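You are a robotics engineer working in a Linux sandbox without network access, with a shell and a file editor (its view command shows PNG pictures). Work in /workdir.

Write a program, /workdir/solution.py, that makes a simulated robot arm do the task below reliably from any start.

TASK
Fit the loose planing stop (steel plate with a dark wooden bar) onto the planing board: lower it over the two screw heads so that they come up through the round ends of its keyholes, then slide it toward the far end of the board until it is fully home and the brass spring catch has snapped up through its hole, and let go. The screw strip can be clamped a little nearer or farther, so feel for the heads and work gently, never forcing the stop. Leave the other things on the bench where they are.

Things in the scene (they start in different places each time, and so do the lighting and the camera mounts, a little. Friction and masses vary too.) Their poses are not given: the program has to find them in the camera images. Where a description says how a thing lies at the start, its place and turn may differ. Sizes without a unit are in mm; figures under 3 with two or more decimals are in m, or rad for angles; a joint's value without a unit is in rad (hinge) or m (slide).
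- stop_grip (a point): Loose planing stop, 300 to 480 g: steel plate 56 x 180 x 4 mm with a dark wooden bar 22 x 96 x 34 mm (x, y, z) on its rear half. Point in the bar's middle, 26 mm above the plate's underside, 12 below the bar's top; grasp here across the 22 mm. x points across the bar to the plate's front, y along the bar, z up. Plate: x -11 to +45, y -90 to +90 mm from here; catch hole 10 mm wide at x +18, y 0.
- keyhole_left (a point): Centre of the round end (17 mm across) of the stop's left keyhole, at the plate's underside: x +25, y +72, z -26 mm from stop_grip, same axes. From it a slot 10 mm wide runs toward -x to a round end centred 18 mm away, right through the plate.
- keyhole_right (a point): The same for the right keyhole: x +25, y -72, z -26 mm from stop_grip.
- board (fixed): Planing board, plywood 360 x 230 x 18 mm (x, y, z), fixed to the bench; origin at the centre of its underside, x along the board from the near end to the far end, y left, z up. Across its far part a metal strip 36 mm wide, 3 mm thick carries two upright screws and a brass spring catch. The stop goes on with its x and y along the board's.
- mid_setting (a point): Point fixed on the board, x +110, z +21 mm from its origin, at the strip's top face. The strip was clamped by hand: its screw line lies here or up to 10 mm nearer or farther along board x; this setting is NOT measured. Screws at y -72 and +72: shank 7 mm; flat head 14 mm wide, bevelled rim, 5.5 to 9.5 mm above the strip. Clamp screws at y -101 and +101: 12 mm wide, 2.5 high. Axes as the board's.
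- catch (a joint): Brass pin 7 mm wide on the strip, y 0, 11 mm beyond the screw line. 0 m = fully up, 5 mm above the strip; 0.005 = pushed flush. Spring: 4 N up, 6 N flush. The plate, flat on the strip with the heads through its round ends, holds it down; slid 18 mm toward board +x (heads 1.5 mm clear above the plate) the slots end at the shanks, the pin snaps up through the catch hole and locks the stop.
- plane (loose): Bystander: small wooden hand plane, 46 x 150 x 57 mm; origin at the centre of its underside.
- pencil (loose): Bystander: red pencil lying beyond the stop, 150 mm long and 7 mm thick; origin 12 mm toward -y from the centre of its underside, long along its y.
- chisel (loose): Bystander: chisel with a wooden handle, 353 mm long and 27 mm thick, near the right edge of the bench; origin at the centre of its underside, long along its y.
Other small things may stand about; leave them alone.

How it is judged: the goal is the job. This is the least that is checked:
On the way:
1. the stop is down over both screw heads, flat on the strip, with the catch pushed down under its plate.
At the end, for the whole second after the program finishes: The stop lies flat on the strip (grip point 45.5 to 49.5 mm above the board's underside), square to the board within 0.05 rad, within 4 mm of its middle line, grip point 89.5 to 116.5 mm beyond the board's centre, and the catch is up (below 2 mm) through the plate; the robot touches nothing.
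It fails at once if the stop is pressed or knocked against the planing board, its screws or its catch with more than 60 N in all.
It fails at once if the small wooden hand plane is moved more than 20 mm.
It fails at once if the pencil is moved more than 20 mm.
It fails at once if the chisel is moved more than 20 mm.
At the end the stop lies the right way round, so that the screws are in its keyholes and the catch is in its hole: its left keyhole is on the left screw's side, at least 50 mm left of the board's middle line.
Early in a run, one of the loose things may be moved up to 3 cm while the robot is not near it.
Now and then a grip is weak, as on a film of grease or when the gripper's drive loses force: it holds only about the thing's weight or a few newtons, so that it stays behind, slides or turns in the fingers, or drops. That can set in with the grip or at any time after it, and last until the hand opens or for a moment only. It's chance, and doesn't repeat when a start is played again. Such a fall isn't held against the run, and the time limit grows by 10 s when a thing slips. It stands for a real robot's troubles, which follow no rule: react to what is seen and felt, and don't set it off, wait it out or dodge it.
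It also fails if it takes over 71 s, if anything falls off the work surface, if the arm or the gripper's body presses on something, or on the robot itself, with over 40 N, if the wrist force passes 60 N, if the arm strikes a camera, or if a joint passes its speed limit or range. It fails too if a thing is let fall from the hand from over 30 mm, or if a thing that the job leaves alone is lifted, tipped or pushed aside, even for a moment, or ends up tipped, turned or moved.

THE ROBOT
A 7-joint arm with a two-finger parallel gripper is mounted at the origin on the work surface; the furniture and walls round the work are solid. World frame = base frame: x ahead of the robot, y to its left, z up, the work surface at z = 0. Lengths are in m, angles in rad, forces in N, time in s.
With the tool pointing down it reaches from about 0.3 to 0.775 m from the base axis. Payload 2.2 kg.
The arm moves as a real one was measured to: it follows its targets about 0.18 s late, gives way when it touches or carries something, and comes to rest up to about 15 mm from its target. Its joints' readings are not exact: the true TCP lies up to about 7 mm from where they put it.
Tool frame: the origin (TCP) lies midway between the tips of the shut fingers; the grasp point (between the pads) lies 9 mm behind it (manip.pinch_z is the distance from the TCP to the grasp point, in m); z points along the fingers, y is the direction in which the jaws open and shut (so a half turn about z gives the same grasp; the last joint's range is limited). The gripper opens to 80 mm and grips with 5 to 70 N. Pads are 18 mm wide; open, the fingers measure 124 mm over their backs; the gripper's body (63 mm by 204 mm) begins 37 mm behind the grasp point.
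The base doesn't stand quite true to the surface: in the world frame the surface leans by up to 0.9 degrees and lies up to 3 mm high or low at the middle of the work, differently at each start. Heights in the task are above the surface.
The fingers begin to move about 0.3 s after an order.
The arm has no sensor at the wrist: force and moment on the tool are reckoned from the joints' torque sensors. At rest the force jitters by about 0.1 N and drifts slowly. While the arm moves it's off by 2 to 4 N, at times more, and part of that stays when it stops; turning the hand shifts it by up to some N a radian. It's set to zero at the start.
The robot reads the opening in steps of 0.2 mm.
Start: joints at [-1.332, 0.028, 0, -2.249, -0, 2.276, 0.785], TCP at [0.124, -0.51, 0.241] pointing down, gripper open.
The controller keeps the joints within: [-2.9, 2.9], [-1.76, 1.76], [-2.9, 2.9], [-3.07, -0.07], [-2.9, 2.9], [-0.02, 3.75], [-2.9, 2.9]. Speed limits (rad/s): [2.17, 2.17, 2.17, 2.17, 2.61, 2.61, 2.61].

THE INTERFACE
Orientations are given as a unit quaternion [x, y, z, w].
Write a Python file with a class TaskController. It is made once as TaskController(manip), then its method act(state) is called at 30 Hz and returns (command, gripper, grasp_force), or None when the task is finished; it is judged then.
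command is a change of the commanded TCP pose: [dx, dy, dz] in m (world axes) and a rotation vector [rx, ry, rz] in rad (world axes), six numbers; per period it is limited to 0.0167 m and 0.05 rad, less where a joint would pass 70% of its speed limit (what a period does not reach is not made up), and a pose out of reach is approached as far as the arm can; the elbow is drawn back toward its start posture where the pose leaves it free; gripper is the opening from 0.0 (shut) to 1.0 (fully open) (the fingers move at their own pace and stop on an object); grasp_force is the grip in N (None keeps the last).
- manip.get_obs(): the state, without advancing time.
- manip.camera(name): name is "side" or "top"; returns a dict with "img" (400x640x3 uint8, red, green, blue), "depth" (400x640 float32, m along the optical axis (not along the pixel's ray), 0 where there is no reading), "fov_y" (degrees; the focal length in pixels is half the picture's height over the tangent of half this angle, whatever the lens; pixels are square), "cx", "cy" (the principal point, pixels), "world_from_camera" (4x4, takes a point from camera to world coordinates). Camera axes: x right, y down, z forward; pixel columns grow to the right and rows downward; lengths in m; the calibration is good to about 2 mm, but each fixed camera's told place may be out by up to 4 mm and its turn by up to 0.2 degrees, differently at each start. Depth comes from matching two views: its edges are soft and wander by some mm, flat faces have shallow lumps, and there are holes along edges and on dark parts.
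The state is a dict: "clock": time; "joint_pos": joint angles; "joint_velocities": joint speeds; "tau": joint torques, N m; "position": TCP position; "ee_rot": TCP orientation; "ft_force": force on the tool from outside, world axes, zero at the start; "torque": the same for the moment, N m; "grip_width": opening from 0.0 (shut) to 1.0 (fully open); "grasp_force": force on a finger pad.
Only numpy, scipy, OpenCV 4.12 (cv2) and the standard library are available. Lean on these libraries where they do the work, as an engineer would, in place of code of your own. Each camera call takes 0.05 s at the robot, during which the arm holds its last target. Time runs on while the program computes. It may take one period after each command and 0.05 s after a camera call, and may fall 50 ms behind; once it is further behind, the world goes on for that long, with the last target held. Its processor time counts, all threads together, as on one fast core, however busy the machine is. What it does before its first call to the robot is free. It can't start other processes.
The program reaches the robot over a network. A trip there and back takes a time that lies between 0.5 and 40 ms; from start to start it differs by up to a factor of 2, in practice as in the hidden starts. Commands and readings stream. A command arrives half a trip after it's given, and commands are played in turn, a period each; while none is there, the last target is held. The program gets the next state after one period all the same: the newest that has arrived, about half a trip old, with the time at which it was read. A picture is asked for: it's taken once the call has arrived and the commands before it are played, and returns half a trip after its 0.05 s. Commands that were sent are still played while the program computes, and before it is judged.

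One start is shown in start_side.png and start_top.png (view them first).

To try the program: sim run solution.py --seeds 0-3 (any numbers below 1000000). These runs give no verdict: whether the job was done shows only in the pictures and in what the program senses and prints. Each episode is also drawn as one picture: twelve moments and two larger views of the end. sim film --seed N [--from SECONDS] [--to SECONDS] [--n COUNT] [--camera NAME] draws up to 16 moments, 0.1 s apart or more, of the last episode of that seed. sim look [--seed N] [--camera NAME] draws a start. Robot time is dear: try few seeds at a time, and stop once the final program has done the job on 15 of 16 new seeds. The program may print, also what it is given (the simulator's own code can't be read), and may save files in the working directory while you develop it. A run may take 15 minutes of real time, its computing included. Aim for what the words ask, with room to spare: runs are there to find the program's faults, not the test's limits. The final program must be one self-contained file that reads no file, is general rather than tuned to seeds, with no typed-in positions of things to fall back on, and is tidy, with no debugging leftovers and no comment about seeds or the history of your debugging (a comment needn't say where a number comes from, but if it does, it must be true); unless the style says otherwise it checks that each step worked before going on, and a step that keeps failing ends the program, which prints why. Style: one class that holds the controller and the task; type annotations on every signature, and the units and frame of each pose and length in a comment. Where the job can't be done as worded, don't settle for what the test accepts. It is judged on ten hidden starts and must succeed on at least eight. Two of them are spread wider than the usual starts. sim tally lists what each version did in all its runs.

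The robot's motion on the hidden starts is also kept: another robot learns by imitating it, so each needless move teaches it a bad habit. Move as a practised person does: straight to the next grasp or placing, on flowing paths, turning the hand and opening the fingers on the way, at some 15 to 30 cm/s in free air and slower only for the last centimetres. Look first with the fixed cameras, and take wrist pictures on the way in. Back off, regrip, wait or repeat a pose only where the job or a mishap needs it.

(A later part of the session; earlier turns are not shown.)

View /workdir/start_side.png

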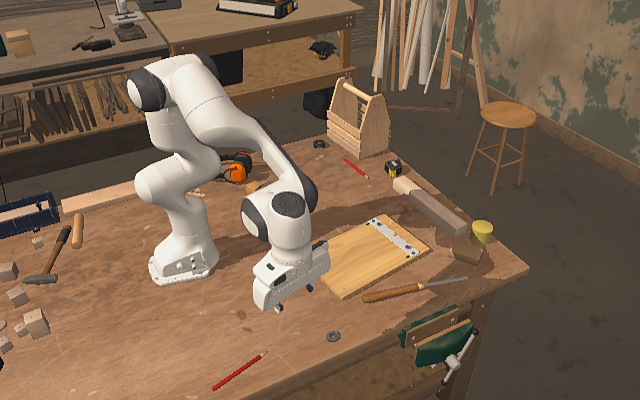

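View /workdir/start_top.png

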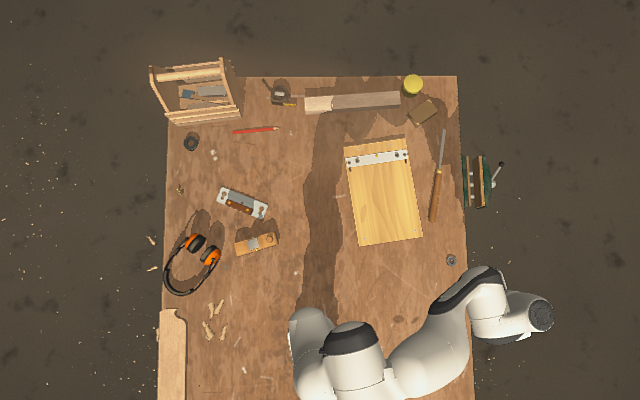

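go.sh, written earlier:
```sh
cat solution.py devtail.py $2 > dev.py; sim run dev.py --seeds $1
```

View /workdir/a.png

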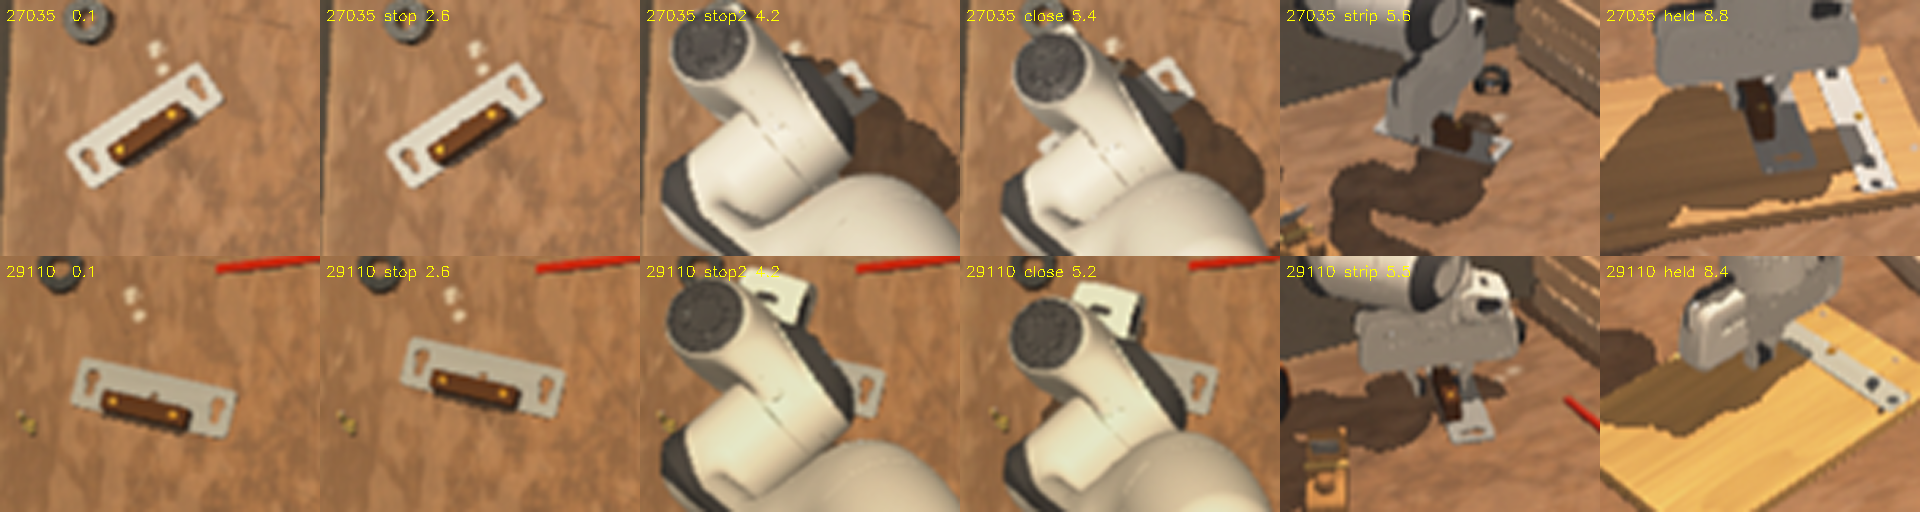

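```bash
cd /workdir; cat > idn.py <<'E'
import pickle,numpy as np
from scipy.optimize import least_squares
def sim(t,u,x0,p):
    w,z,d,f=p;h=.004;T=np.arange(t[0],t[-1],h);U=u[np.clip(np.searchsorted(t,T-d+h/2)-1,0,None)]
    U=np.interp(T-d,T,u[np.clip(np.searchsorted(t,T,'right')-1,0,None)])
    x=x0;v=0;o=[]
    for a in U:
        v+=h*(w*w*(a-x)-2*z*w*v);k=h*w*w*f;v=np.sign(v)*max(abs(v)-k,0);x+=h*v;o.append(x)
    return np.interp(t,T,o)
if __name__=='__main__':
 for n,a,b in(('27035',0,4.8),('27035',6,9.5),('29110',0,4.8),('29110',6.3,9.2)):
  L=[l for l in pickle.load(open(f'log/{n}.pkl','rb'))[0] if l['clock']<b]
  t=np.array([l['clock'] for l in L])
  def cyl(k):
      q=np.array([l[k] for l in L]);return np.c_[np.hypot(q[:,0],q[:,1]),np.arctan2(q[:,1],q[:,0])*.5,q[:,2:]]*1e3
  X,U=cyl('now'),cyl('sent');m=t>=a
  for i,nm in enumerate('r t z roll pitch yaw'.split()):
      r=least_squares(lambda p:(sim(t,U[:,i]+p[4],X[0,i],p[:4])-X[:,i])[m],[9,.7,.03,3,0],diff_step=.02,x_scale=[1,.1,.01,1,1],bounds=([3,0,0,0,-20],[40,3,.2,30,20]))
      print(n,nm,r.x.round(3),r.fun.std().round(2))
E
python3 idn.py
```

```text
27035 r [9.067 0.797 0.088 7.426 0.804] 1.64
27035 t [11.266  0.585  0.126  0.035  0.624] 3.11
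27035 z [ 16.039   0.714   0.2    17.142 -16.627] 2.4
27035 roll [5.844 2.975 0.191 2.577 1.234] 5.61
27035 pitch [11.552  2.99   0.149 18.183  6.801] 5.8
27035 yaw [ 16.733   1.115   0.103  19.922 -15.079] 10.59
27035 r [15.39   0.912  0.187  4.409 -0.419] 1.88
27035 t [10.642  0.576  0.115  1.156  1.252] 1.49
27035 z [21.918  0.921  0.2    1.44  -8.046] 4.42
27035 roll [ 10.621   0.023   0.107  14.288 -13.638] 2.91
27035 pitch [3.    3.    0.134 3.891 7.59 ] 6.07
27035 yaw [ 6.165  0.629  0.008  1.834 -4.109] 7.33
29110 r [8.587 0.75  0.083 8.032 0.745] 1.48
29110 t [1.1244e+01 5.8500e-01 1.2400e-01 1.0000e-03 1.0900e-01] 2.99
29110 z [ 16.175   0.721   0.2    11.189 -10.917] 2.3
29110 roll [ 6.816  2.993  0.184  4.564 -1.216] 5.65
29110 pitch [ 6.851  2.484  0.095 16.067 13.518] 5.39
29110 yaw [ 13.113   0.892   0.1    15.871 -11.13 ] 9.07
29110 r [8.287 0.708 0.113 6.503 2.655] 1.45
29110 t [ 9.879  0.547  0.113  2.766 -0.104] 1.08
29110 z [16.048  0.393  0.2    4.762 -2.844] 3.17
29110 roll [ 28.641   2.458   0.127   1.906 -15.878] 2.02
29110 pitch [20.917  0.85   0.136 11.931  0.195] 4.41
29110 yaw [23.139  1.658  0.127 22.722  4.403] 2.48
```

```bash
cd /workdir; cat > tune.py <<'E'
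import numpy as np,itertools
def run(Kp,Ki,Kd,cl,ff,w,z,d,f,ref,bias):
    h=1/300;x=v=0;U=[0]*60;I=0;lag=np.zeros(3);E=[];ep=0;F=0;rp=0;X=[]
    for r in ref:
        s=1-np.exp(-1/30/.092)
        for i in range(3):lag[i]+=s*((lag[i-1] if i else rp)-lag[i])
        e=lag[2]-x;I+=Ki/30*np.clip(e,-cl,cl);F=np.clip(F+1.5*(r-rp),-ff,ff);rp=r
        u=r+F+I+Kp*np.clip(e,-8,8)+Kd*(e-ep)*30;ep=e;E.append(e);X.append(x)
        for k in range(10):
            U.append(u);a=U[-1-int(d/h)]+bias;v+=h*(w*w*(a-x)-2*z*w*v);v=np.sign(v)*max(abs(v)-h*w*w*f,0);x+=h*v
    return np.array(E)
t=np.arange(0,3,1/30);u=np.clip(t/1,0,1);refs=[(100*u*u*(3-2*u),0),(np.clip(t*12,0,15),0),(0*t,7),(np.clip(t*20,0,3),0)]
o=[]
for g in itertools.product((0,.3,.6,1),(1.5,2.5,3.5,5),(0,.05,.1,.15),(3,6),(0,3)):
    c=[np.sqrt(np.mean(run(*g,*p,*r)[18:60]**2)) for p in((10,.5,.12,1.5),(8.5,.75,.1,7),(14,.8,.15,5)) for r in refs]
    o.append((np.mean(c),g,np.round(c,1)))
for a in sorted(o,key=lambda a:a[0])[:14]:print(*a)
for a in o:
    if a[1] in((1,5,0,3,0),(0,2.5,0,3,3),(.3,2.5,.05,6,3)):print(*a)
E
python3 tune.py
```

```text
0.8549011341999081 (1, 5, 0.05, 3, 3) [2.7 0.7 0.4 0.5 1.7 0.5 0.  0.2 1.6 0.3 1.3 0.2]
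0.8752013031162172 (1, 5, 0.05, 6, 3) [2.6 0.7 0.3 0.5 1.9 0.5 0.  0.2 1.8 0.3 1.3 0.2]
0.8842772404878514 (1, 5, 0.1, 6, 3) [2.4 0.7 0.2 0.4 1.8 0.5 0.  0.3 2.1 0.8 1.3 0.1]
0.8952147341716487 (1, 5, 0.1, 3, 3) [2.4 0.7 0.5 0.4 1.7 0.5 0.  0.3 2.  0.8 1.3 0.1]
0.9152966109506305 (1, 3.5, 0.05, 6, 3) [2.6 0.7 0.4 0.7 1.8 0.6 0.  0.5 1.7 0.3 1.7 0.1]
0.9378133440825861 (1, 3.5, 0.05, 3, 3) [2.6 0.7 0.9 0.7 1.7 0.6 0.  0.5 1.5 0.3 1.7 0.1]
0.9411534438204009 (1, 3.5, 0, 3, 3) [2.9 0.9 0.4 0.7 1.8 0.8 0.  0.4 1.3 0.5 1.7 0.2]
0.9907865999804876 (1, 3.5, 0.1, 6, 3) [2.4 0.8 0.8 0.6 1.7 0.6 0.  0.5 2.  0.8 1.6 0.1]
0.9958291516885235 (0.6, 5, 0.1, 3, 3) [2.8 0.4 0.9 0.8 2.4 0.6 0.  0.4 1.8 0.3 1.4 0.1]
0.9987076200087149 (1, 2.5, 0, 6, 3) [2.6 0.8 0.6 0.9 1.8 0.9 0.  0.6 1.4 0.4 1.8 0.1]
1.0059651859005478 (1, 3.5, 0, 6, 3) [2.6 0.9 0.8 0.7 2.  0.8 0.  0.4 1.6 0.5 1.7 0.2]
1.0167667359076995 (0.6, 5, 0.1, 6, 3) [2.8 0.4 0.7 0.8 2.6 0.6 0.  0.4 2.  0.3 1.4 0.1]
1.0206643643181863 (1, 3.5, 0.1, 3, 3) [2.4 0.8 1.  0.6 1.7 0.6 0.  0.5 2.2 0.8 1.6 0.1]
1.0227855014291154 (0.6, 5, 0.05, 3, 3) [3.1 0.5 0.5 0.8 2.6 0.7 0.  0.5 1.9 0.2 1.4 0. ]
2.047909023614648 (0, 2.5, 0, 3, 3) [5.2 0.9 2.9 1.5 4.6 1.8 0.  1.3 3.2 0.7 2.  0.5]
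1.4366930080313989 (0.3, 2.5, 0.05, 6, 3) [3.5 0.6 1.3 1.3 3.5 1.3 0.  1.  2.2 0.5 1.8 0.4]
1.2582195166493484 (1, 5, 0, 3, 0) [3.5 1.  0.7 0.5 2.3 1.4 0.  1.  1.3 1.4 1.3 0.8]
```

```bash
cd /workdir; cat > solution.py <<'E'
"""Fit the keyhole planing stop onto the planing board.

The top camera finds the stop and the screw strip. The arm hides both from it once it is near, so the side camera
checks the stop before the grasp and measures where it sits in the hand. The plate is then set on the screw heads
just short of the keyholes, drawn forward until it drops, slid home, and tugged to prove that the catch holds.

Units are m, rad, N and s unless a comment says otherwise. A "frame" is a 4x4 pose; "coords" are the same pose as
[x, y, z, roll, pitch, yaw]. Both are in the world frame unless a comment says otherwise. The frames are:
  hand   origin at the grasp point, x along the jaws' travel, z up when the fingers point down
  stop   origin on the plate's top face under the middle of the bar, x to the plate's front, y along the bar
  strip  origin on the strip's top face midway between the screws, axes as the board's
"""
from __future__ import annotations

from collections import deque
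from collections.abc import Callable, Generator, Sequence
from typing import Any

import cv2
import numpy as np
from scipy import ndimage, optimize
from scipy.interpolate import BPoly
from scipy.spatial.transform import Rotation

cv2.setNumThreads(1)

Array = np.ndarray
View = dict[str, Array]
Outline = Callable[[Array, Array], Array]  # signed distance (m, negative inside) of x, y (m, part's frame)
Steps = Generator[None, None, Any]  # yields once per control period

PLATE_T = 0.004  # m, thickness of the stop's plate
KEYHOLE_X = 0.025  # m, stop frame: centres of the keyholes' round ends
SCREW_Y = 0.072  # m, stop and strip frames: keyholes and screws, to either side
GRASP_Z = 0.025  # m, stop frame: high on the bar, so that the gripper's body clears the hand plane
STRIP_T = 0.003  # m, thickness of the strip
STRIP_Z = 0.021  # m, the strip's top above the bench
HEAD_Z = 0.0095  # m, strip frame: tops of the screw heads
SLIDE = 0.018  # m, along strip x: from the round ends to home
PARKING_X = -0.075  # m, strip frame: keyhole line when the stop lies on bare board behind the strip

DT = 1 / 30  # s, control period
ARM_LAG = 0.2  # s, by which the arm trails its goal
FULL_OPENING = 0.08  # m, between the pads
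GRIP_FORCE = 60.0  # N
LIGHT_PRESS = 7.0  # N, down, while feeling for the heads
FIRM_PRESS = 13.0  # N, down, enough to push the catch flush
MAX_TRIES = 6
TOOL_IN_HAND = Rotation.from_euler("ZX", [np.pi / 2, np.pi])

# Parts are drawn on a sheet of 1 mm cells in their own x-y plane: rows run along x, columns along y.
SHEET_HALF = 135  # cells
SHEET_X, SHEET_Y = np.mgrid[-SHEET_HALF:SHEET_HALF + 1, -SHEET_HALF:SHEET_HALF + 1].astype(np.float32) * 1e-3  # m
PLANE_FROM_SHEET = np.array([[0, 1, -SHEET_HALF], [1, 0, -SHEET_HALF], [0, 0, 1e3]]) * 1e-3


# ---------------------------------------------------------------------------------------------------- geometry

def pose(x: float = 0.0, y: float = 0.0, z: float = 0.0,
         roll: float = 0.0, pitch: float = 0.0, yaw: float = 0.0) -> Array:
    """Frame from coords (m, rad)."""
    frame = np.eye(4)
    frame[:3, :3] = Rotation.from_euler("XYZ", [roll, pitch, yaw]).as_matrix()
    frame[:3, 3] = x, y, z
    return frame


def coords(frame: Array) -> Array:
    """Coords (m, rad) of a frame. Yaw wraps in the sector that the last joint cannot turn the hand through."""
    out = np.r_[frame[:3, 3], Rotation.from_matrix(frame[:3, :3]).as_euler("XYZ")]
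    out[5] = (out[5] + 3.6) % (2 * np.pi) - 3.6
    return out


def raised(place: Array, height: float) -> Array:
    """Coords moved up by height (m, world z)."""
    return place + [0, 0, height, 0, 0, 0]


def inside(frame: Array, points: Array) -> Array:
    """World points (m, N x 3) expressed in frame."""
    return (points - frame[:3, 3]) @ frame[:3, :3]


def box(x: Array, y: Array, half_x: float, half_y: float, radius: float) -> Array:
    """Signed distance (m) to a centred rectangle with rounded corners."""
    a, b = abs(x) - half_x + radius, abs(y) - half_y + radius
    return np.hypot(np.maximum(a, 0), np.maximum(b, 0)) + np.minimum(np.maximum(a, b), 0) - radius


def discs(at_x: float, at_y: float, radius: float) -> Outline:
    """Outline of two discs at (at_x, +-at_y) (m, part's frame)."""
    return lambda x, y: np.hypot(x - at_x, abs(y) - at_y) - radius


def plate_outline(x: Array, y: Array) -> Array:
    """The stop's plate with its keyholes and catch hole (m, stop frame)."""
    slots = box(x - KEYHOLE_X + SLIDE / 2, abs(y) - SCREW_Y, SLIDE / 2 + 0.005, 0.005, 0.005)
    holes = np.minimum.reduce([discs(KEYHOLE_X, SCREW_Y, 0.0085)(x, y), slots, discs(0.018, 0, 0.005)(x, y)])
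    return np.maximum(box(x - 0.017, y, 0.028, 0.09, 0.005), -holes)


def strip_outline(x: Array, y: Array) -> Array:
    """The strip (m, strip frame); its length and its offset from the screw line are measured from pictures."""
    return box(x - 0.003, y, 0.018, 0.11, 0.001)


# ------------------------------------------------------------------------------------------------------ vision

def make_view(shot: dict[str, Any], shift: Array) -> View:
    """Geometry and feature pictures of a shot, with the camera's told place corrected by shift (m, world)."""
    rows, cols = shot["depth"].shape
    focal = rows / 2 / np.tan(np.radians(shot["fov_y"]) / 2)  # px
    lens = np.array([[focal, 0, shot["cx"]], [0, focal, shot["cy"]], [0, 0, 1]])
    mount = pose(*shift) @ shot["world_from_camera"]
    v, u = np.mgrid[:rows, :cols].astype(np.float32)
    depth = np.where(shot["depth"] > 0, shot["depth"], np.float32("nan"))
    points = cv2.transform(np.dstack([u * depth, v * depth, depth]),
                           np.c_[mount[:3, :3] @ np.linalg.inv(lens), mount[:3, 3]])  # m, world
    bench = (abs(points[..., 0] - 0.5) < 0.25) & (abs(points[..., 1]) < 0.45) & (abs(points[..., 2]) < 0.03)
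    red, _, blue = cv2.split(shot["img"].astype(np.float32))
    ratio = blue / (red + 15)  # tells steel from wood, in light and in shadow
    return {"project": lens @ np.linalg.inv(mount)[:3], "eye": mount[:3, 3], "points": points, "bench": bench,
            "steel": (ratio / np.median(ratio[bench]) - 1) / 0.85,  # about 0 on wood, 1 on steel
            "dark": 1 - red / (cv2.morphologyEx(red, cv2.MORPH_CLOSE, np.ones((7, 7))) + 1)}  # small dark spots


def fit_bench(view: View) -> Array:
    """The bench's plane [a, b, c], with z = a x + b y + c (m, world)."""
    points = view["points"][view["bench"]][::5].astype(float)
    terms = np.c_[points[:, :2], np.ones(len(points))]
    plane = optimize.least_squares(lambda c: terms @ c - points[:, 2], np.zeros(3), jac=lambda c: terms,
                                   loss="arctan", f_scale=0.006).x
    plane[2] -= 0.65 * (plane @ [0.5, 0, 1])  # the camera's height is less sure than the bench's nominal z = 0
    return plane


def silhouette(outline: Outline, heights: Sequence[float], lean: Array) -> Array:
    """Sheet covered by an outline standing at heights (m); lean is the parallax per unit of height."""
    distance = np.minimum.reduce([outline(SHEET_X - h * lean[0], SHEET_Y - h * lean[1]) for h in heights])
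    return np.clip(0.5 - distance * 1e3, 0, 1).astype(np.float32)


def block(half_x: float, half_y: float, heights: Sequence[float], lean: Array) -> Array:
    """Sheet cells hidden by a centred block between two heights (m, part's frame)."""
    corners = np.array([[x, y] + h * lean for x in (-half_x, half_x) for y in (-half_y, half_y) for h in heights])
    hull = cv2.convexHull(np.round(corners[:, ::-1] * 1e3 + SHEET_HALF).astype(np.int32))
    return cv2.fillConvexPoly(np.zeros(SHEET_X.shape, np.uint8), hull, 1) > 0


def surround(cover: Array) -> Array:
    """A sheet's cover grown by 9 mm."""
    return cv2.dilate(cover, np.ones((19, 19)))


def draw(part: str, view: View, frame: Array) -> dict[str, tuple[Array, Array]]:
    """How a "strip", "stop" or "held stop" at frame looks: for each feature, its cover and the cells to trust."""
    ray = -inside(frame, view["eye"])
    lean = (ray[:2] / -ray[2]).astype(np.float32)
    if part == "strip":
        steel = silhouette(strip_outline, (0, -STRIP_T), lean)
        catch = silhouette(discs(0.011, 0, 0.0035), (0, 0.0025, 0.005), lean)
        screws = np.maximum.reduce([silhouette(discs(0, SCREW_Y, 0.007), (0.0055, 0.0085), lean),  # heads
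                                    silhouette(discs(0, SCREW_Y, 0.0035), (0, 0.003), lean),  # shanks
                                    silhouette(discs(0, 0.101, 0.006), (0, 0.0025), lean)])  # clamp screws
        return {"steel": (steel * (1 - catch), surround(steel) > 0),
                "dark": (screws, (surround(screws) > 0) & (strip_outline(SHEET_X, SHEET_Y) < -0.003))}
    steel = silhouette(plate_outline, (0, -PLATE_T), lean)
    steel[block(0.011, 0.048, (0, 0.034), lean)] = 0  # the bar
    trusted = (surround(steel) > 0) & ~block(0.015, 0.052, (0, 0.034), lean)
    if part == "held stop":
        trusted &= ~block(0.036, 0.016, (0.012, 0.07), lean)  # the fingers
    return {"steel": (steel, trusted)}


def hidden(view: View, height: float) -> Array:
    """Pixels where something, mostly the arm, stands well above a part at height (m, world z)."""
    return cv2.dilate((view["points"][..., 2] > height + 0.048).astype(np.uint8), np.ones((5, 5))) > 0


def search(part: str, view: View, guess: Array, reach: tuple[float, float], turn: float,
           background: View | None = None) -> tuple[Array, float]:
    """Best template match in the plane of guess, within +-reach (m, along its x and y) and +-turn (rad).

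    Returns the frame and a score: about 0.8 for a part in full view, about 0 for bare wood.
    """
    cell, half = 0.003, SHEET_HALF // 3  # m; cells
    n = np.round(np.array(reach) / cell).astype(int) + half
    to_picture = view["project"] @ guess[:, [0, 1, 3]] @ [[0, cell, -n[0] * cell], [cell, 0, -n[1] * cell], [0, 0, 1]]
    votes = np.where(hidden(view, guess[2, 3]), 0, np.clip(4 * view["steel"] - 2, -1, 1))
    if background:
        votes[(background["steel"] > 0.5) & (votes > 0)] = 0
    plan = cv2.warpPerspective(votes, to_picture, (2 * n[1] + 1, 2 * n[0] + 1),
                               flags=cv2.INTER_LINEAR | cv2.WARP_INVERSE_MAP)
    cover = draw(part, view, guess)["steel"][0]
    rim = surround(cover) - cover
    size = (2 * half + 1,) * 2
    template = 4.5 * cv2.resize(cover / cover.sum() - rim / rim.sum(), size, interpolation=cv2.INTER_AREA)
    matches = []
    for yaw in np.linspace(-turn, turn, 2 * round(turn / 0.08) + 1):
        turned = cv2.warpAffine(template, cv2.getRotationMatrix2D((half, half), np.degrees(yaw), 1), size)
        _, score, _, (col, row) = cv2.minMaxLoc(cv2.matchTemplate(plan, turned, cv2.TM_CCORR))
        matches.append((score, (row + half - n[0]) * cell, (col + half - n[1]) * cell, yaw))
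    score, x, y, yaw = max(matches)
    return guess @ pose(x, y, yaw=yaw), score


def refine(part: str, view: View, guess: Array, background: View | None = None) -> tuple[Array, float]:
    """Sub-pixel fit of a part in the plane of guess. Returns the frame and the misfit as a share of the contrast."""
    to_picture = view["project"] @ guess[:, [0, 1, 3]]
    to_plane = np.linalg.inv(to_picture)
    footprint = to_plane[:2, :2] * to_picture[2, 2] * 1e3 * 0.38  # mm, part's frame: a pixel's blur
    offsets = np.mgrid[-7:8, -7:8]
    blur = np.exp(-0.5 * np.einsum("iab,ij,jab->ab", offsets, np.linalg.inv(footprint @ footprint.T), offsets))
    visible = ~hidden(view, guess[2, 3])
    layers = []
    for feature, (cover, trusted) in draw(part, view, guess).items():
        used = cv2.warpPerspective(trusted.astype(np.uint8), to_picture @ PLANE_FROM_SHEET, visible.shape[::-1],
                                   flags=cv2.INTER_NEAREST)
        v, u = np.nonzero((used > 0) & visible)
        spots = to_plane @ [u, v, np.ones_like(u)]
        layers.append((cv2.filter2D(cover, -1, blur / blur.sum()), spots[:2] / spots[2] * 1e3, view[feature][v, u],
                       background[feature][v, u] if background else 0.0))
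    if len(layers[0][2]) < 60:
        return guess, np.inf

    def residuals(p: Array) -> Array:
        """p holds x, y (mm) and yaw (0.01 rad) from guess, then each feature's level on and off the part."""
        cos, sin = np.cos(p[2] / 100), np.sin(p[2] / 100)
        out = []
        for (soft, places, seen, behind), (on, off) in zip(layers, p[3:].reshape(-1, 2)):
            cells = [[cos, sin], [-sin, cos]] @ (places - p[:2, None]) + SHEET_HALF
            share = ndimage.map_coordinates(soft, cells, order=1)
            out.append(share * on + (1 - share) * (behind + off) - seen)
        return np.concatenate(out)

    fit = optimize.least_squares(residuals, [0, 0, 0] + [1, 0] * len(layers), loss="soft_l1", f_scale=0.15,
                                 max_nfev=15, xtol=1e-3, ftol=1e-4)
    x, y, yaw, level, floor = fit.x[:5]
    return guess @ pose(x / 1e3, y / 1e3, yaw=yaw / 100), np.std(fit.fun) / max(level - floor, 1e-3)


def locate(part: str, view: View, guess: Array, reach: tuple[float, float], turn: float,
           background: View | None = None) -> Array | None:
    """Frame of a part near guess (see search), or None if nothing there looks like it."""
    frame, score = search(part, view, guess, reach, turn, background)
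    if score < 0.3:
        return None
    frame, misfit = refine(part, view, frame, background)
    return frame if misfit < 0.27 else None


# -------------------------------------------------------------------------------------------------- controller

class TaskController:
    """Runs the task as a generator. A step that fails raises RuntimeError, which starts a recovery."""

    def __init__(self, manip: Any) -> None:
        self.manip = manip
        self.steps = self._task()

        # What the arm reports.
        self.state: dict[str, Any] = {}
        self.now = np.zeros(6)  # hand coords
        self.past: deque[dict[str, Any]] = deque(maxlen=20)  # recent clock, now, goal and force
        self.tare = np.zeros(3)  # N, world: force reading when nothing is touched

        # What the task wants, and the servo's state.
        self.goal = np.zeros(6)  # hand coords
        self.speed = 0.0  # m/s, of the goal along its path
        self.heading = np.zeros(6)  # change of the goal per m of path
        self.opening = FULL_OPENING  # m
        self.press: float | None = None  # N, down; when set, it replaces the goal's z
        self.tracked = np.ones(6)  # 1 for the coords whose error is fed back
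        self.trim = np.zeros(6)  # m, rad, world: integrated error
        self.slack = np.zeros(3)  # m, world: lead that takes up the joints' friction
        self.error = np.zeros(6)  # m, rad, world: last tracking error
        self.sent = np.zeros(6)  # hand coords commanded so far

        # What is known of the scene.
        self.bench = np.zeros(3)  # plane, see fit_bench
        self.clutter = np.zeros((0, 3))  # m, world: points on things that stand on the bench
        self.side_shift = np.zeros(3)  # m, world: makes the side camera agree with the top one on the strip
        self.bare: dict[str, View] = {}  # per camera, a view of the board without the stop
        self.strip = np.eye(4)  # strip frame
        self.stop = np.eye(4)  # stop frame where it last lay, or is thought to lie
        self.held = np.eye(4)  # stop frame in the hand frame
        self.gripping = False  # whether the grip is being watched
        self.engaged = False  # whether the screw heads are through the plate

    def act(self, state: dict[str, Any]) -> tuple[Array, float, float] | None:
        self._sense(state)
        try:
            next(self.steps)
        except StopIteration:
            return None
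        return self._servo(), self.opening / FULL_OPENING, GRIP_FORCE

    # ---- the task

    def _task(self) -> Steps:
        if not self._survey():
            print("Giving up: the cameras do not show both the stop and the screw strip.")
            return
        for attempt in range(MAX_TRIES):
            try:
                if attempt:
                    yield from self._recover()
                if not self.engaged:
                    yield from self._pick()
                if not self.engaged:
                    sighting = yield from self._carry()
                    yield from self._hook_on(*sighting)
                yield from self._slide_home()
                yield from self._release()
                yield from self._glide([raised(self.goal, 0.06)], 0.2)
                yield from self._wait(0.2)
                print("Done: the stop is home and its catch holds.")
                return
            except RuntimeError as mishap:
                print(f"Try {attempt + 1} failed at {self.state['clock']:.1f} s: {mishap}.")
                self._relax()
        yield from self._put_down()
        print(f"Giving up after {MAX_TRIES} tries.")

    def _survey(self) -> bool:
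        """Find the bench, the strip, the stop and the things around them."""
        top, side = self._look("top"), self._look("side")
        self.bench = fit_bench(top)
        strip = locate("strip", top, self._level(pose(0.55), STRIP_Z), (0.25, 0.5), 1.2)
        stop = locate("stop", top, self._level(pose(0.5), PLATE_T), (0.3, 0.52), np.pi)
        if strip is None or stop is None:
            return False
        self.strip, self.stop, self.bare = strip, stop, {"top": top}
        from_side = locate("strip", side, strip, (0.024, 0.024), 0.0)
        if from_side is not None:
            self.side_shift = (strip - from_side)[:3, 3]
        points = top["points"].reshape(-1, 3)
        height = points[:, 2] - points[:, :2] @ self.bench[:2] - self.bench[2]  # m, above the bench
        points = points[(height > 0.024) & (height < 0.16)]
        x, y, _ = inside(stop, points).T
        self.clutter = points[(abs(x) > 0.026) | (abs(y) > 0.065)]  # all but the stop's own bar
        return True

    def _pick(self) -> Steps:
        """Go to the stop, check that it is still there, grasp its bar and lift it clear."""
        self.opening = self._room_to_open()
        if not self._straddling():
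            over = coords(self.stop @ pose(z=0.085))
            yield from self._swing([raised(over, 0.09), over], end_speed=0.06)
        side = self._look("side")
        if not self._check_stop(side) and "side" not in self.bare:
            raise RuntimeError("the stop is not where it was")
        self.opening = self._room_to_open()
        grasp = coords(self.stop @ pose(z=GRASP_Z))
        way = [grasp] if self._straddling() else [coords(self.stop @ pose(z=z)) for z in (0.07, 0.06, GRASP_Z)]
        self._tare()

        def bumped() -> bool:
            return self._force()[2] > 8

        yield from self._glide(way, 0.11, until=bumped)
        yield from self._wait(0.6, lambda: bumped() or abs(self.now[2] - grasp[2]) < 0.006)
        if self.now[2] > grasp[2] + 0.008:
            raise RuntimeError("a finger landed on something")
        self.opening = 0.0
        yield from self._wait(0.3)
        self.tracked[:] = 0
        if "side" not in self.bare:
            self._study_strip(side)
        yield from self._close()
        _, y, z, roll, _, _ = coords(np.linalg.inv(pose(*self.now)) @ self.stop)
        self.held = pose(0, y, z, roll)  # the pads centre and square the bar
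        yield from self._lift()

    def _lift(self) -> Steps:
        """Raise the stop above what stands by its way, unless the screw heads hold it down."""
        self.tracked[:] = 1
        self._tare()
        start = self.goal.copy()
        x, y = self._keyholes()[:2]
        if -0.012 < x < 0.03 and abs(y) < 0.012:
            if (yield from self._glide([raised(start, 0.035)], 0.04, 0.04, until=lambda: self._force()[2] < -13)):
                self._relax()
                self.engaged = True
                yield from self._settle()
                return
        ends = np.linspace(start[:2], self._hand_for(PARKING_X, 0, 0)[:2], 12)  # m, world x, y
        near = np.linalg.norm(self.clutter[:, None, :2] - ends, axis=2).min(axis=1) < 0.13
        tallest = np.percentile(self.clutter[near, 2], 99.5) if near.sum() > 20 else 0.0  # m, world z
        rise = max(tallest + 0.008 - self.stop[2, 3], 0.04)
        yield from self._glide([raised(start, rise)], 0.2, 0.15)

    def _carry(self) -> Steps:
        """Bring the stop in low from behind the strip, and measure its place in the hand against the bare wood.

        Returns the hand frame and the stop frame at the picture, and the camera's place (m, world).
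        """
        passing = self._hand_for(-0.055, 0, 0.028)
        way = [passing]
        if np.linalg.norm((passing - self.goal)[:2]) > 0.08:
            way = [self._hand_for(-0.095, 0, 0.04), self._hand_for(-0.085, 0, 0.03), passing]
            way[0][2] = max(way[0][2], self.goal[2])
            way.insert(0, raised((self.goal + way[0]) / 2, 0.015))
        else:
            way.insert(0, self._hand_for(-0.085, 0, 0.03))
        if (yield from self._glide(way, 0.26, 0.05, until=lambda: np.linalg.norm(self._force()) > 22)):
            raise RuntimeError("the stop bumped into something")
        side = self._look("side")
        hand = pose(*self._earlier("now", 0.04))
        seen = locate("held stop", side, hand @ self.held, (0.024, 0.024), 0.0, self.bare["side"])
        if seen is None:
            raise RuntimeError("the stop does not sit in the hand as it was grasped")
        self.held = np.linalg.inv(hand) @ seen
        return hand, seen, side["eye"]

    def _hook_on(self, hand: Array, seen: Array, eye: Array) -> Steps:
        """Set the plate on the heads short of the keyholes, then draw it along until it drops onto the strip."""
        yield from self._glide([self._hand_for(-0.012, 0, 0.028), self._hand_for(-0.008, 0, HEAD_Z + 0.005)],
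                               0.1, 0.025)
        self._tare()
        yield from self._touch()
        height = self._keyholes()[2]
        if not -0.004 < height < HEAD_Z + 0.006:
            raise RuntimeError("the plate did not land at the height of the heads")
        if height > HEAD_Z / 2:
            # One camera cannot tell how far along its ray the plate was; the height of the touch does.
            ray = seen[:3, 3] - eye
            self.held = np.linalg.inv(hand) @ pose(*(ray / ray[2] * (HEAD_Z - height))) @ seen
            yield from self._feel_for_holes()
        self.press = FIRM_PRESS
        self._rebase()
        x, y = self._keyholes()[:2]

        def seated() -> bool:
            return self._keyholes()[2] < (0.0018 if height > HEAD_Z / 2 else HEAD_Z / 2)

        yield from self._wait(0.7, seated)
        for dx, dy, turn in ((2, 0, 0), (1, 2, 0), (1, -2, 0), (1, 0, 30), (1, 0, -30), (-2, 0, 0)):  # mm, mrad
            nudge = self._hand_for(x + dx / 1e3, y + dy / 1e3, 0, turn / 1e3)
            if (yield from self._glide([nudge], 0.02, until=seated)) or (yield from self._wait(0.35, seated)):
                break
        else:
            raise RuntimeError("the plate hangs on a head")
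        self.engaged = True
        self._rebase()
        yield from self._wait(0.6, lambda: self._force()[2] > 0.6 * FIRM_PRESS)

    def _feel_for_holes(self) -> Steps:
        """Draw the plate over the heads, first along the expected line and then beside it, until it sinks."""
        def sinking() -> bool:
            return self._keyholes()[2] < HEAD_Z - 0.002

        ends = [(-6, 0), (7, 0), (5, 3.5), (-5, 3.5), (-5, -3.5), (6, -3.5), (5, -7), (-5, -7), (-5, 7), (6, 7)]
        for x, y in ends:  # mm, strip frame
            if (yield from self._glide([self._hand_for(x / 1e3, y / 1e3, HEAD_Z)], 0.014, until=sinking)):
                return
        raise RuntimeError("the heads did not find the keyholes")

    def _slide_home(self) -> Steps:
        """Slide the plate until the slots end at the shanks, then tug it back to feel the catch."""
        self.tracked[[3, 5]] = 0  # the strip and the shanks guide roll and yaw
        y = self._keyholes()[1]

        def along() -> float:
            """Force on the hand along strip x (N)."""
            return self._force() @ self.strip[:3, 0]

        def blocked() -> bool:
            x, _, z = self._keyholes()[:3]
            if x > SLIDE + 0.009:
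                self.engaged = False
                raise RuntimeError("the plate slid past the screws")
            if z < -0.006:
                raise RuntimeError("the fingers slid down the bar")
            return self._stalled(0) and along() < (-7 if x > SLIDE - 0.002 else -16)

        for aside in (0.0, 0.002, -0.002):  # m, strip y
            self.press = FIRM_PRESS
            yield from self._glide([self._hand_for(SLIDE + 0.012, y + aside, 0)], 0.03, until=blocked)
            yield from self._wait(0.8, blocked)
            end = self._keyholes()[0]
            self._rebase()

            def gives() -> bool:
                return self._keyholes()[0] < end - 0.005

            def tugged() -> bool:
                return gives() or (self._stalled(0) and along() > 7)

            self.press = LIGHT_PRESS
            yield from self._glide([self._hand_for(end - 0.014, y, 0)], 0.06, until=tugged)
            felt = yield from self._wait(1.2, tugged)
            self._rebase()
            if felt and not gives() and end > SLIDE - 0.006:
                return
        self.engaged = False
        raise RuntimeError("the stop does not lock")

    # ---- gripping and touching

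    def _room_to_open(self) -> float:
        """Opening (m) that keeps the fingers' backs off what stands before or behind the bar."""
        x, y, _ = inside(self.stop, self.clutter).T
        gaps = np.sort(abs(x[abs(y) < 0.025]))  # m, stop frame
        free = gaps[3] if len(gaps) > 3 else np.inf
        return float(np.clip(2 * (free - 0.028), 0.04, 0.056))

    def _straddling(self) -> bool:
        """Whether the open fingers already stand on both sides of the bar."""
        x, y, z, _, _, yaw = coords(np.linalg.inv(self.stop) @ pose(*self.now))
        return abs(x) < 0.012 and abs(y) < 0.03 and z < 0.05 and abs(yaw) < 0.3

    def _width(self) -> float:
        """Distance between the pads (m)."""
        return self.state["grip_width"] * FULL_OPENING

    def _holds_bar(self) -> bool:
        return 0.018 < self._width() < 0.027

    def _close(self) -> Steps:
        self.opening = 0.0
        yield from self._wait(1.2, lambda: self.state["grasp_force"] > 0.9 * GRIP_FORCE)
        self.gripping = True
        self._watch_grip()

    def _watch_grip(self) -> None:
        if self.gripping and not (self._holds_bar() and self.state["grasp_force"] > 0.75 * GRIP_FORCE):
            self.gripping = False
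            raise RuntimeError("the grip is weak" if self._holds_bar() else "the bar is not between the pads")

    def _touch(self) -> Steps:
        """Lower the plate until it bears on something."""
        self.press = LIGHT_PRESS
        if not (yield from self._wait(3.0, lambda: self._force()[2] > 0.7 * LIGHT_PRESS and self._stalled(2))):
            raise RuntimeError("the plate touched nothing")
        self.tracked[3] = 0  # let it roll onto both supports

    def _settle(self) -> Steps:
        """Press a regripped, engaged plate onto the strip, and take that as its height in the hand."""
        yield from self._touch()
        self.press = FIRM_PRESS
        yield from self._wait(0.6)
        self.held = self.held @ pose(z=-self._keyholes()[2])

    def _release(self) -> Steps:
        self.gripping = False
        self._relax()
        self.opening = 0.046
        if not (yield from self._wait(1.5, lambda: self._width() > 0.034)):
            print("The fingers are slow to open.")
        self._relax()

    # ---- recovery

    def _recover(self) -> Steps:
        """Leave the stop either freshly gripped on its screws, or lying free at a known place."""
        yield from self._put_down()
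        if self.engaged:
            x, y, _, _, _, yaw = self._keyholes()
            self.held = pose(*self.held[:2, 3], -GRASP_Z, yaw=coords(self.held)[5])
            yield from self._glide([self._hand_for(x, y, 0, yaw)], 0.05)
            yield from self._wait(0.3)
            self.tracked[:] = 0
            yield from self._close()
            self._relax()
            yield from self._settle()
            return
        found = self._check_stop(self._look("side"))
        if found and self._straddling():
            return
        yield from self._glide([raised(self.goal, max(0.02, 0.12 - self.goal[2]))], 0.2, 0.1)
        if not found:
            yield from self._find_again()

    def _put_down(self) -> Steps:
        """If the stop is in the hand and off its screws, set it on a flat place. Then open the fingers."""
        self.gripping = False
        if self.opening == 0.0 and not self.engaged:
            if self._holds_bar():
                place = coords(self.stop @ np.linalg.inv(self.held))
                if np.linalg.norm((place - self.now)[:2]) > 0.03:
                    place = self._hand_for(PARKING_X, 0, -STRIP_T)
                    level = raised(place, max(self.now[2] - place[2] + 0.008, 0.02))
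                    self._tare()
                    yield from self._glide([raised(self.goal, 0.008), level, level], 0.15, 0.05,
                                           until=lambda: not self._holds_bar() or np.linalg.norm(self._force()) > 15)
                self._tare()
                if self._holds_bar():
                    place[:2] = self.goal[:2]
                    yield from self._glide([raised(place, -0.003)], 0.06, until=self._landed_or_lost)
                    yield from self._wait(0.5, self._landed_or_lost)
            self.stop = self._rest(pose(*self.now) @ self.held)
        yield from self._release()

    def _landed_or_lost(self) -> bool:
        return self._force()[2] > 8 or not self._holds_bar()

    def _find_again(self) -> Steps:
        """Swing the arm out of the top camera's way and search the whole bench for the stop."""
        bearing = np.arctan2(self.stop[1, 3], self.stop[0, 3])  # rad, about the base
        bearing += -0.8 if bearing > 0.1 else 0.8
        yield from self._swing([np.array([0.48 * np.cos(bearing), 0.48 * np.sin(bearing), 0.22, 0, 0, self.goal[5]])])
        yield from self._wait(0.2)
        top = self._look("top")
        bare = self.bare["top"] | {"steel": self.bare["top"]["steel"] * self._on_board(self.bare["top"])}
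        stop, score = search("stop", top, self._level(pose(0.5), 0.015), (0.3, 0.52), np.pi, bare)
        if score < 0.3:
            raise RuntimeError("the stop is not to be seen lying upright")
        for _ in range(2):
            stop, _ = refine("stop", top, self._rest(stop), bare)
        self.stop = self._rest(stop)

    # ---- the scene

    def _look(self, name: str) -> View:
        shot = self.manip.camera(name)
        self._sense(self.manip.get_obs())
        return make_view(shot, self.side_shift if name == "side" else np.zeros(3))

    def _check_stop(self, side: View) -> bool:
        """Whether the side camera shows the stop lying flat near self.stop, which is updated if it has moved."""
        seen = locate("stop", side, self._rest(self.stop), (0.06, 0.06), 0.4, self.bare.get("side"))
        if seen is None or abs(self._rest(seen) - seen).max() > 0.002 or abs(seen[2, :2]).max() > 0.03:
            return False
        x, y, _, _, _, yaw = coords(np.linalg.inv(self.stop) @ seen)
        if np.hypot(x, y) > 0.005 or abs(yaw) > 0.04:
            self.stop = seen
        return True

    def _study_strip(self, side: View) -> None:
        """Fit the strip in the camera that will also measure the held stop, so that their errors cancel."""
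        strip = locate("strip", side, self.strip, (0.024, 0.024), 0.0)
        if strip is None:
            raise RuntimeError("the side camera does not show the strip")
        self.strip, _ = refine("strip", side, strip)
        self.bare["side"] = side | {"steel": side["steel"] * self._on_board(side)}

    def _on_board(self, view: View) -> Array:
        """Pixels that show the board's top."""
        corners = view["project"] @ self.strip @ [[-0.28, 0.07, 0.07, -0.28], [-0.12, -0.12, 0.12, 0.12],
                                                  [0, 0, 0, 0], [1, 1, 1, 1]]  # m, strip frame
        polygon = np.round(corners[:2] / corners[2]).T.astype(np.int32)
        return cv2.fillConvexPoly(np.zeros(view["steel"].shape, np.uint8), polygon, 1)

    def _level(self, frame: Array, height: float) -> Array:
        """Frame with its x, y and yaw kept, laid parallel to the bench at height (m) above it."""
        x, y, _, _, _, yaw = coords(frame)
        return pose(x, y, self.bench @ [x, y, 1] + height, self.bench[1], -self.bench[0], yaw)

    def _rest(self, frame: Array) -> Array:
        """The stop frame as it would come to rest there: with its centre of mass lowest on bench, board and screws."""
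        flat = self._level(frame, PLATE_T)
        x, y = np.mgrid[-0.01:0.045:0.004, -0.088:0.09:0.004].reshape(2, -1)  # m, stop frame
        x, y = np.array([x, y])[:, plate_outline(x, y) < 0]
        u, v, _ = inside(self.strip, np.c_[x, y] @ flat[:3, :2].T + flat[:3, 3]).T  # m, strip frame
        ground = np.select([discs(0, SCREW_Y, 0.005)(u, v) < 0, strip_outline(u, v) < 0,
                            box(u + 0.11, v, 0.18, 0.115, 0) < 0],
                           [STRIP_Z + HEAD_Z, STRIP_Z, STRIP_Z - STRIP_T])  # m, above the bench
        z, slope_x, slope_y = optimize.linprog([1, 0.014, 0], -np.c_[np.ones_like(x), x, y], -ground,
                                               bounds=(None, None)).x
        return flat @ pose(z=z, roll=np.arctan(slope_y), pitch=-np.arctan(slope_x))

    def _keyholes(self) -> Array:
        """Coords, in the strip frame, of the point on the held plate's underside midway between the round ends."""
        return coords(np.linalg.inv(self.strip) @ pose(*self.now) @ self.held @ pose(KEYHOLE_X, 0, -PLATE_T))

    def _hand_for(self, x: float, y: float, z: float, yaw: float = 0.0) -> Array:
        """Hand coords that put that point at x, y, z (m) and yaw (rad) in the strip frame."""
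        return coords(self.strip @ pose(x, y, z, yaw=yaw) @ pose(-KEYHOLE_X, 0, PLATE_T) @ np.linalg.inv(self.held))

    # ---- motion

    def _wait(self, seconds: float, until: Callable[[], bool] = lambda: False) -> Steps:
        """Hold the goal. Returns whether until came true."""
        for _ in range(round(seconds / DT)):
            if until():
                return True
            yield
            self._watch_grip()
        return until()

    def _glide(self, way: Sequence[Array], speed: float, end_speed: float = 0.0,
               until: Callable[[], bool] = lambda: False) -> Steps:
        """Lead the goal along a Bezier curve with way (hand coords) as its control points, at up to speed (m/s).

        It flows on from a glide that ended moving. Returns whether until came true and cut it short.
        """
        knots = [self.goal.copy(), *way]
        if self.speed > 0.02:
            lead = min(0.3 * np.linalg.norm((way[-1] - self.goal)[:3]), 0.4 * self.speed)  # m
            knots.insert(1, self.goal + self.heading * lead)
        path = BPoly(np.array(knots)[:, None], [0, 1])(np.linspace(0, 1, 200))
        legs = np.diff(path, axis=0)
        lengths = np.maximum(np.linalg.norm(legs[:, :3], axis=1),
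                             0.22 * np.linalg.norm(legs[:, 3:], axis=1)) + 1e-9  # m; a rad counts as 0.22 m
        stations = np.r_[0, np.cumsum(lengths)]
        done = 0.0
        while done < stations[-1]:
            if until():
                self.speed = 0.0
                return True
            braking = np.sqrt(end_speed ** 2 + 2 * 0.4 * (stations[-1] - done))
            self.speed = min(np.clip(speed, self.speed - 0.6 * DT, self.speed + 0.6 * DT), braking)
            done += self.speed * DT
            self.goal = np.array([np.interp(done, stations, column) for column in path.T])
            yield
            self._watch_grip()
        self.speed, self.heading = min(self.speed, end_speed), legs[-1] / lengths[-1]
        return False

    def _swing(self, way: Sequence[Array], end_speed: float = 0.0) -> Steps:
        """Glide through free air, bowing the path outward to keep clear of the base."""
        middle = (self.goal + way[0]) / 2
        middle[:2] *= ((np.hypot(*self.goal[:2]) + np.hypot(*way[0][:2])) / 2 / np.hypot(*middle[:2]))
        yield from self._glide([middle, *way], 0.3, end_speed)

    def _rebase(self) -> None:
        """Make the hand's present position its goal, and drop the sideways push that the servo has built up."""
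        for goal in (self.goal, *(moment["goal"] for moment in self.past)):
            goal[:3] = self.now[:3]
        self.trim[:3] = self.slack[:] = self.error[:3] = self.speed = 0.0

    def _relax(self) -> None:
        """Stop moving and pressing."""
        self.press = None
        self.tracked[:] = 1
        self._rebase()
        for goal in (self.goal, *(moment["goal"] for moment in self.past)):
            goal[3:] = self.now[3:]

    def _servo(self) -> Array:
        """This period's command: the goal, plus friction lead and PID feedback on where the arm should be by now."""
        unit = np.array([1, 1, 1, 4, 4, 4]) * 1e-3  # m, rad
        error = self.tracked * np.clip(self._earlier("goal", ARM_LAG) - self.now, -8 * unit, 8 * unit)
        damping = self.tracked * np.clip(0.05 * (error - self.error) / DT, -2 * unit, 2 * unit)
        self.error = error
        self.trim = np.clip(self.trim + 3.5 * DT * np.clip(error, -4 * unit, 4 * unit), -16 * unit, 16 * unit)
        self.slack = np.clip(self.slack + 1.5 * (self.goal - self.past[-1]["goal"])[:3], -0.003, 0.003)
        target = self.goal + self.trim + 0.5 * error + damping + np.r_[self.slack, 0, 0, 0]
        if self.press is not None:
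            rate = np.clip(0.0045 * (self._force(2)[2] - self.press), -0.03, 0.04)  # m/s, up
            target[2] = max(self.sent[2] + rate * DT, self.now[2] - 0.035)
            self.goal[2] = self.now[2]
        old, new = pose(*self.sent), pose(*target)
        shift = ((new - old) @ [0, 0, -self.manip.pinch_z, 1])[:3]  # m, world: of the TCP
        turn = Rotation.from_matrix(new[:3, :3] @ old[:3, :3].T).as_rotvec()  # rad, world
        share = 1 / max(1, np.linalg.norm(shift) / 0.016, np.linalg.norm(turn) / 0.048)
        self.sent += share * (target - self.sent)
        return share * np.r_[shift, turn]

    # ---- sensing

    def _sense(self, state: dict[str, Any]) -> None:
        hand = np.eye(4)
        hand[:3, :3] = (Rotation.from_quat(state["ee_rot"]) * TOOL_IN_HAND.inv()).as_matrix()
        hand[:3, 3] = state["position"] + hand[:3, 2] * self.manip.pinch_z
        self.state, self.now = state, coords(hand)
        if not self.past:
            self.goal, self.sent = self.now.copy(), self.now.copy()
        self.past.append({"clock": state["clock"], "now": self.now, "goal": self.goal.copy(),
                          "force": np.array(state["ft_force"])})

    def _earlier(self, key: str, age: float) -> Array:
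        """The hand coords "now" or "goal" as they were age (s) ago."""
        clocks = [moment["clock"] for moment in self.past]
        values = np.array([moment[key] for moment in self.past])
        return np.array([np.interp(clocks[-1] - age, clocks, column) for column in values.T])

    def _stalled(self, axis: int) -> bool:
        """Whether the hand has all but stopped along an axis of the strip frame."""
        return abs((self.now - self._earlier("now", 0.13))[:3] @ self.strip[:3, axis]) < 0.0007

    def _force(self, readings: int = 3) -> Array:
        """Force on the hand (N, world) since the last tare, as the mean of the last readings."""
        return np.mean([moment["force"] for moment in list(self.past)[-readings:]], axis=0) - self.tare

    def _tare(self) -> None:
        self.tare = self.tare + self._force(10)
E
cat > devtail.py <<'E'

import pickle as _pk, inspect as _in
np.set_printoptions(precision=1,suppress=True,linewidth=200,floatmode='fixed')
def _f(a):
    if isinstance(a,np.ndarray) and a.shape==(4,4): return coords(a)*1e3
    if isinstance(a,(float,np.floating)): return round(float(a),3)
    return a
_Base=TaskController
_q=[]
def _wrapf(fn):
    def g(*a,**k):
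        r=fn(*a,**k);_q.append('%s:%s %.2f'%(fn.__name__[0],a[0][:5],r[1]));return r
    return g
search=_wrapf(search);refine=_wrapf(refine)
class _M:
    def __init__(s,m,o): s.m=m;s.o=o;s.pinch_z=m.pinch_z;s.get_obs=m.get_obs
    def camera(s,n):
        c=s.m.camera(n);s.o.pics.append((n,c,s.m.get_obs(),s.o.tag));return c
class TaskController(_Base):
    def __init__(s,m):
        s.log=[];s.pics=[];s.tag='';s.notes=[];super().__init__(_M(m,s))
    def note(s,n):
        s.tag=n;x=''
        if n in('_pick','_lift'):x=('stop',_f(s.stop),'op %.0f'%(s.opening*1e3))
        if n in('_carry','_hook_on','_feel_for_holes'):x=('held',_f(s.held))
        if n=='_carry':x+=('strip',_f(s.strip)[[0,1,5]],s.side_shift[:2]*1e3)
        s.notes.append((s.state['clock'],n,s.held.copy(),s.stop.copy()))
        print('%.2f'%s.state['clock'],n,s._keyholes()*1e3 if n not in('_pick','_lift','_carry') else '',*x,*_q);_q.clear()
    def _rebase(s):
        if s.engaged and s.tag=='_slide_home':print('      ',s._keyholes()*1e3,s._force())
        super()._rebase()
    def act(s,st):
        r=None
        try: r=super().act(st)
        finally:
            s.log.append(dict(st,tag=s.tag,now=s.now.copy(),goal=s.goal.copy(),lag=s._earlier('goal',ARM_LAG),sent=s.sent.copy(),w=s._keyholes()*1e3*(s.opening==0),F=s._force(1),op=s.opening))
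            if r is None or s.state['clock']>69 and len(s.log)%30==0:
                n='%d'%(abs(s.pics[0][1]['world_from_camera'][0,3])*1e5);print('log',n)
                _pk.dump((s.log,s.pics,s.notes,{k:getattr(s,k,None) for k in('strip','held','bench','side_shift')}),open(f'/workdir/log/{n}.pkl','wb'))
        return r
def _wrap(n):
    fn=getattr(_Base,n)
    def g(s,*a,**k):
        s.note(n);return (yield from fn(s,*a,**k))
    setattr(TaskController,n,g)
for _n in '_pick _lift _carry _hook_on _feel_for_holes _slide_home _release _recover _find_again _settle'.split():_wrap(_n)
E
sh go.sh 0-3
```

```text
seed 0: ran (15.74 s, 0.18 s of it while the program computed)
  peaks (forces smoothed over 0.04 s; joint_speed as a share of its limit): {'wrist_N': 15.09, 'joint_speed': 0.34}
  printed:
    0.17 _pick  stop [544.8 362.0   8.6   9.8   3.9 620.7] op 80 s:strip 0.82 r:strip 0.12 s:stop 0.74 r:stop 0.10 s:strip 0.87 r:strip 0.14
    5.88 _lift  stop [546.1 344.6   8.4   9.8   3.9 623.3] op 0 s:stop 0.69 r:stop 0.13 s:strip 0.87 r:strip 0.14 r:strip 0.13
    6.24 _carry  held [  0.0   0.7 -19.8  -2.9   0.0   0.0] strip [ 544.7 -203.0 -290.8] [ 5.6 -2.1]
    8.70 _hook_on [-72.0  -0.1  34.2  -2.6 -14.3   4.6] held [ -3.2   2.8 -19.8  -2.9   0.0   5.3] s:held  0.55 r:held  0.11
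    9.93 _feel_for_holes [-3.6  0.4  9.5  7.2  1.6 -2.8] held [ -3.2   2.8 -19.8  -2.9   0.0   5.3]
    11.43 _slide_home [ 0.3  1.4  0.4 10.6  1.0 -0.4]
           [18.6  0.9  0.5  4.3  5.6  5.1] [-7.2  2.9 15.7]
           [15.3  2.4  0.6  4.6 -6.8  1.2] [ 6.5 -4.8  6.9]
    13.03 _release [15.3  2.4  0.6  4.6 -6.8  1.2]
    Done: the stop is home and its catch holds.
    log 27035
seed 1: ran (14.89 s, 0.23 s of it while the program computed)
  peaks (forces smoothed over 0.04 s; joint_speed as a share of its limit): {'wrist_N': 16.06, 'joint_speed': 0.33}
  printed:
    0.16 _pick  stop [ 505.3  345.1    3.8   -0.6   15.0 -241.4] op 80 s:strip 0.82 r:strip 0.13 s:stop 0.75 r:stop 0.07 s:strip 0.83 r:strip 0.14
    5.86 _lift  stop [ 529.4  335.4    3.4   -0.6   15.0 -239.8] op 0 s:stop 0.76 r:stop 0.11 s:strip 0.85 r:strip 0.15 r:strip 0.15
    6.22 _carry  held [  0.0  -2.9 -20.0  -2.8   0.0   0.0] strip [571.4 -95.6 267.1] [-4.1 10.1]
    8.42 _hook_on [-77.0   7.3  35.3  -3.6 -10.4   1.3] held [ -6.0   3.2 -20.1  -2.8   0.0  -1.5] s:held  0.44 r:held  0.12
    10.22 _slide_home [-2.6  0.1  1.1  2.4 -2.5 -5.1]
           [18.4  0.1 -0.2  2.0  6.1 -6.9] [-7.4 -2.0 14.9]
           [ 15.0  -1.6  -0.1  -6.6  -6.1 -10.6] [7.0 1.3 6.5]
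    12.18 _release [ 15.0  -1.6  -0.1  -6.6  -6.1 -10.6]
    Done: the stop is home and its catch holds.
    log 29110
seed 2: ran (14.41 s, 0.18 s of it while the program computed)
  peaks (forces smoothed over 0.04 s; joint_speed as a share of its limit): {'wrist_N': 16.75, 'joint_speed': 0.28}
  printed:
    0.16 _pick  stop [ 497.6  273.5    7.0   12.8   -1.0 -366.2] op 80 s:strip 0.84 r:strip 0.12 s:stop 0.74 r:stop 0.09 s:strip 0.86 r:strip 0.15
    5.54 _lift  stop [ 511.6  284.1    7.1   12.8   -1.0 -365.1] op 0 s:stop 0.81 r:stop 0.11 s:strip 0.87 r:strip 0.15 r:strip 0.15
    5.91 _carry  held [  0.0  -3.8 -18.0   2.6   0.0   0.0] strip [ 573.8 -130.7 -247.5] [-0.2 -9.5]
    7.83 _hook_on [-74.4  -1.4  35.1   0.7 -12.2   7.0] held [ -3.6  -2.7 -18.0   2.6   0.0   4.1] s:held  0.54 r:held  0.12
    9.70 _slide_home [-3.5 -0.8  2.5  1.7 -2.8 -4.8]
           [17.3 -1.8  1.3  1.2 12.0 -6.8] [-7.2  0.6 14.8]
           [ 13.8  -0.8   1.5   0.7 -10.6  -4.6] [ 6.3 -4.9  5.6]
    11.70 _release [ 13.8  -0.8   1.5   0.7 -10.6  -4.6]
    Done: the stop is home and its catch holds.
    log 25264
seed 3: ran (15.29 s, 0.2 s of it while the program computed)
  peaks (forces smoothed over 0.04 s; joint_speed as a share of its limit): {'wrist_N': 16.49, 'joint_speed': 0.34}
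  printed:
    0.17 _pick  stop [ 485.6  189.4    5.2    0.0  -13.0 -302.8] op 80 s:strip 0.80 r:strip 0.15 s:stop 0.76 r:stop 0.07 s:strip 0.85 r:strip 0.17
    5.29 _lift  stop [ 508.0  180.9    5.5    0.0  -13.0 -299.6] op 0 s:stop 0.77 r:stop 0.11 s:strip 0.85 r:strip 0.18 r:strip 0.17
    5.66 _carry  held [  0.0  -1.5 -17.9   8.8   0.0   0.0] strip [ 592.8 -256.1   47.5] [2.0 5.9]
    7.78 _hook_on [-70.7   4.7  28.7  -2.0  -2.0   6.3] held [ -4.3   6.5 -17.9   8.8   0.0   3.7] s:held  0.46 r:held  0.12
    9.15 _feel_for_holes [-4.8 -1.6  9.5  5.2  1.1 -0.0] held [ -5.0   5.6 -16.9   8.8   0.0   3.7]
    10.58 _slide_home [-1.7  1.7  1.6 -0.9 -7.4 -1.4]
           [19.0  1.1 -0.3  2.2 10.9 -2.4] [-9.8  0.2 14.8]
           [15.3  0.8 -0.6 -8.9 -9.6 -4.8] [ 7.1 -0.9  6.4]
    12.58 _release [15.3  0.8 -0.6 -8.9 -9.6 -4.8]
    Done: the stop is home and its catch holds.
    log 24927
seed 0 drawn, picture: /workdir/pics/film_16_0.png
seed 1 drawn, picture: /workdir/pics/film_16_1.png
seed 2 drawn, picture: /workdir/pics/film_16_2.png
seed 3 drawn, picture: /workdir/pics/film_16_3.png
4 run
```

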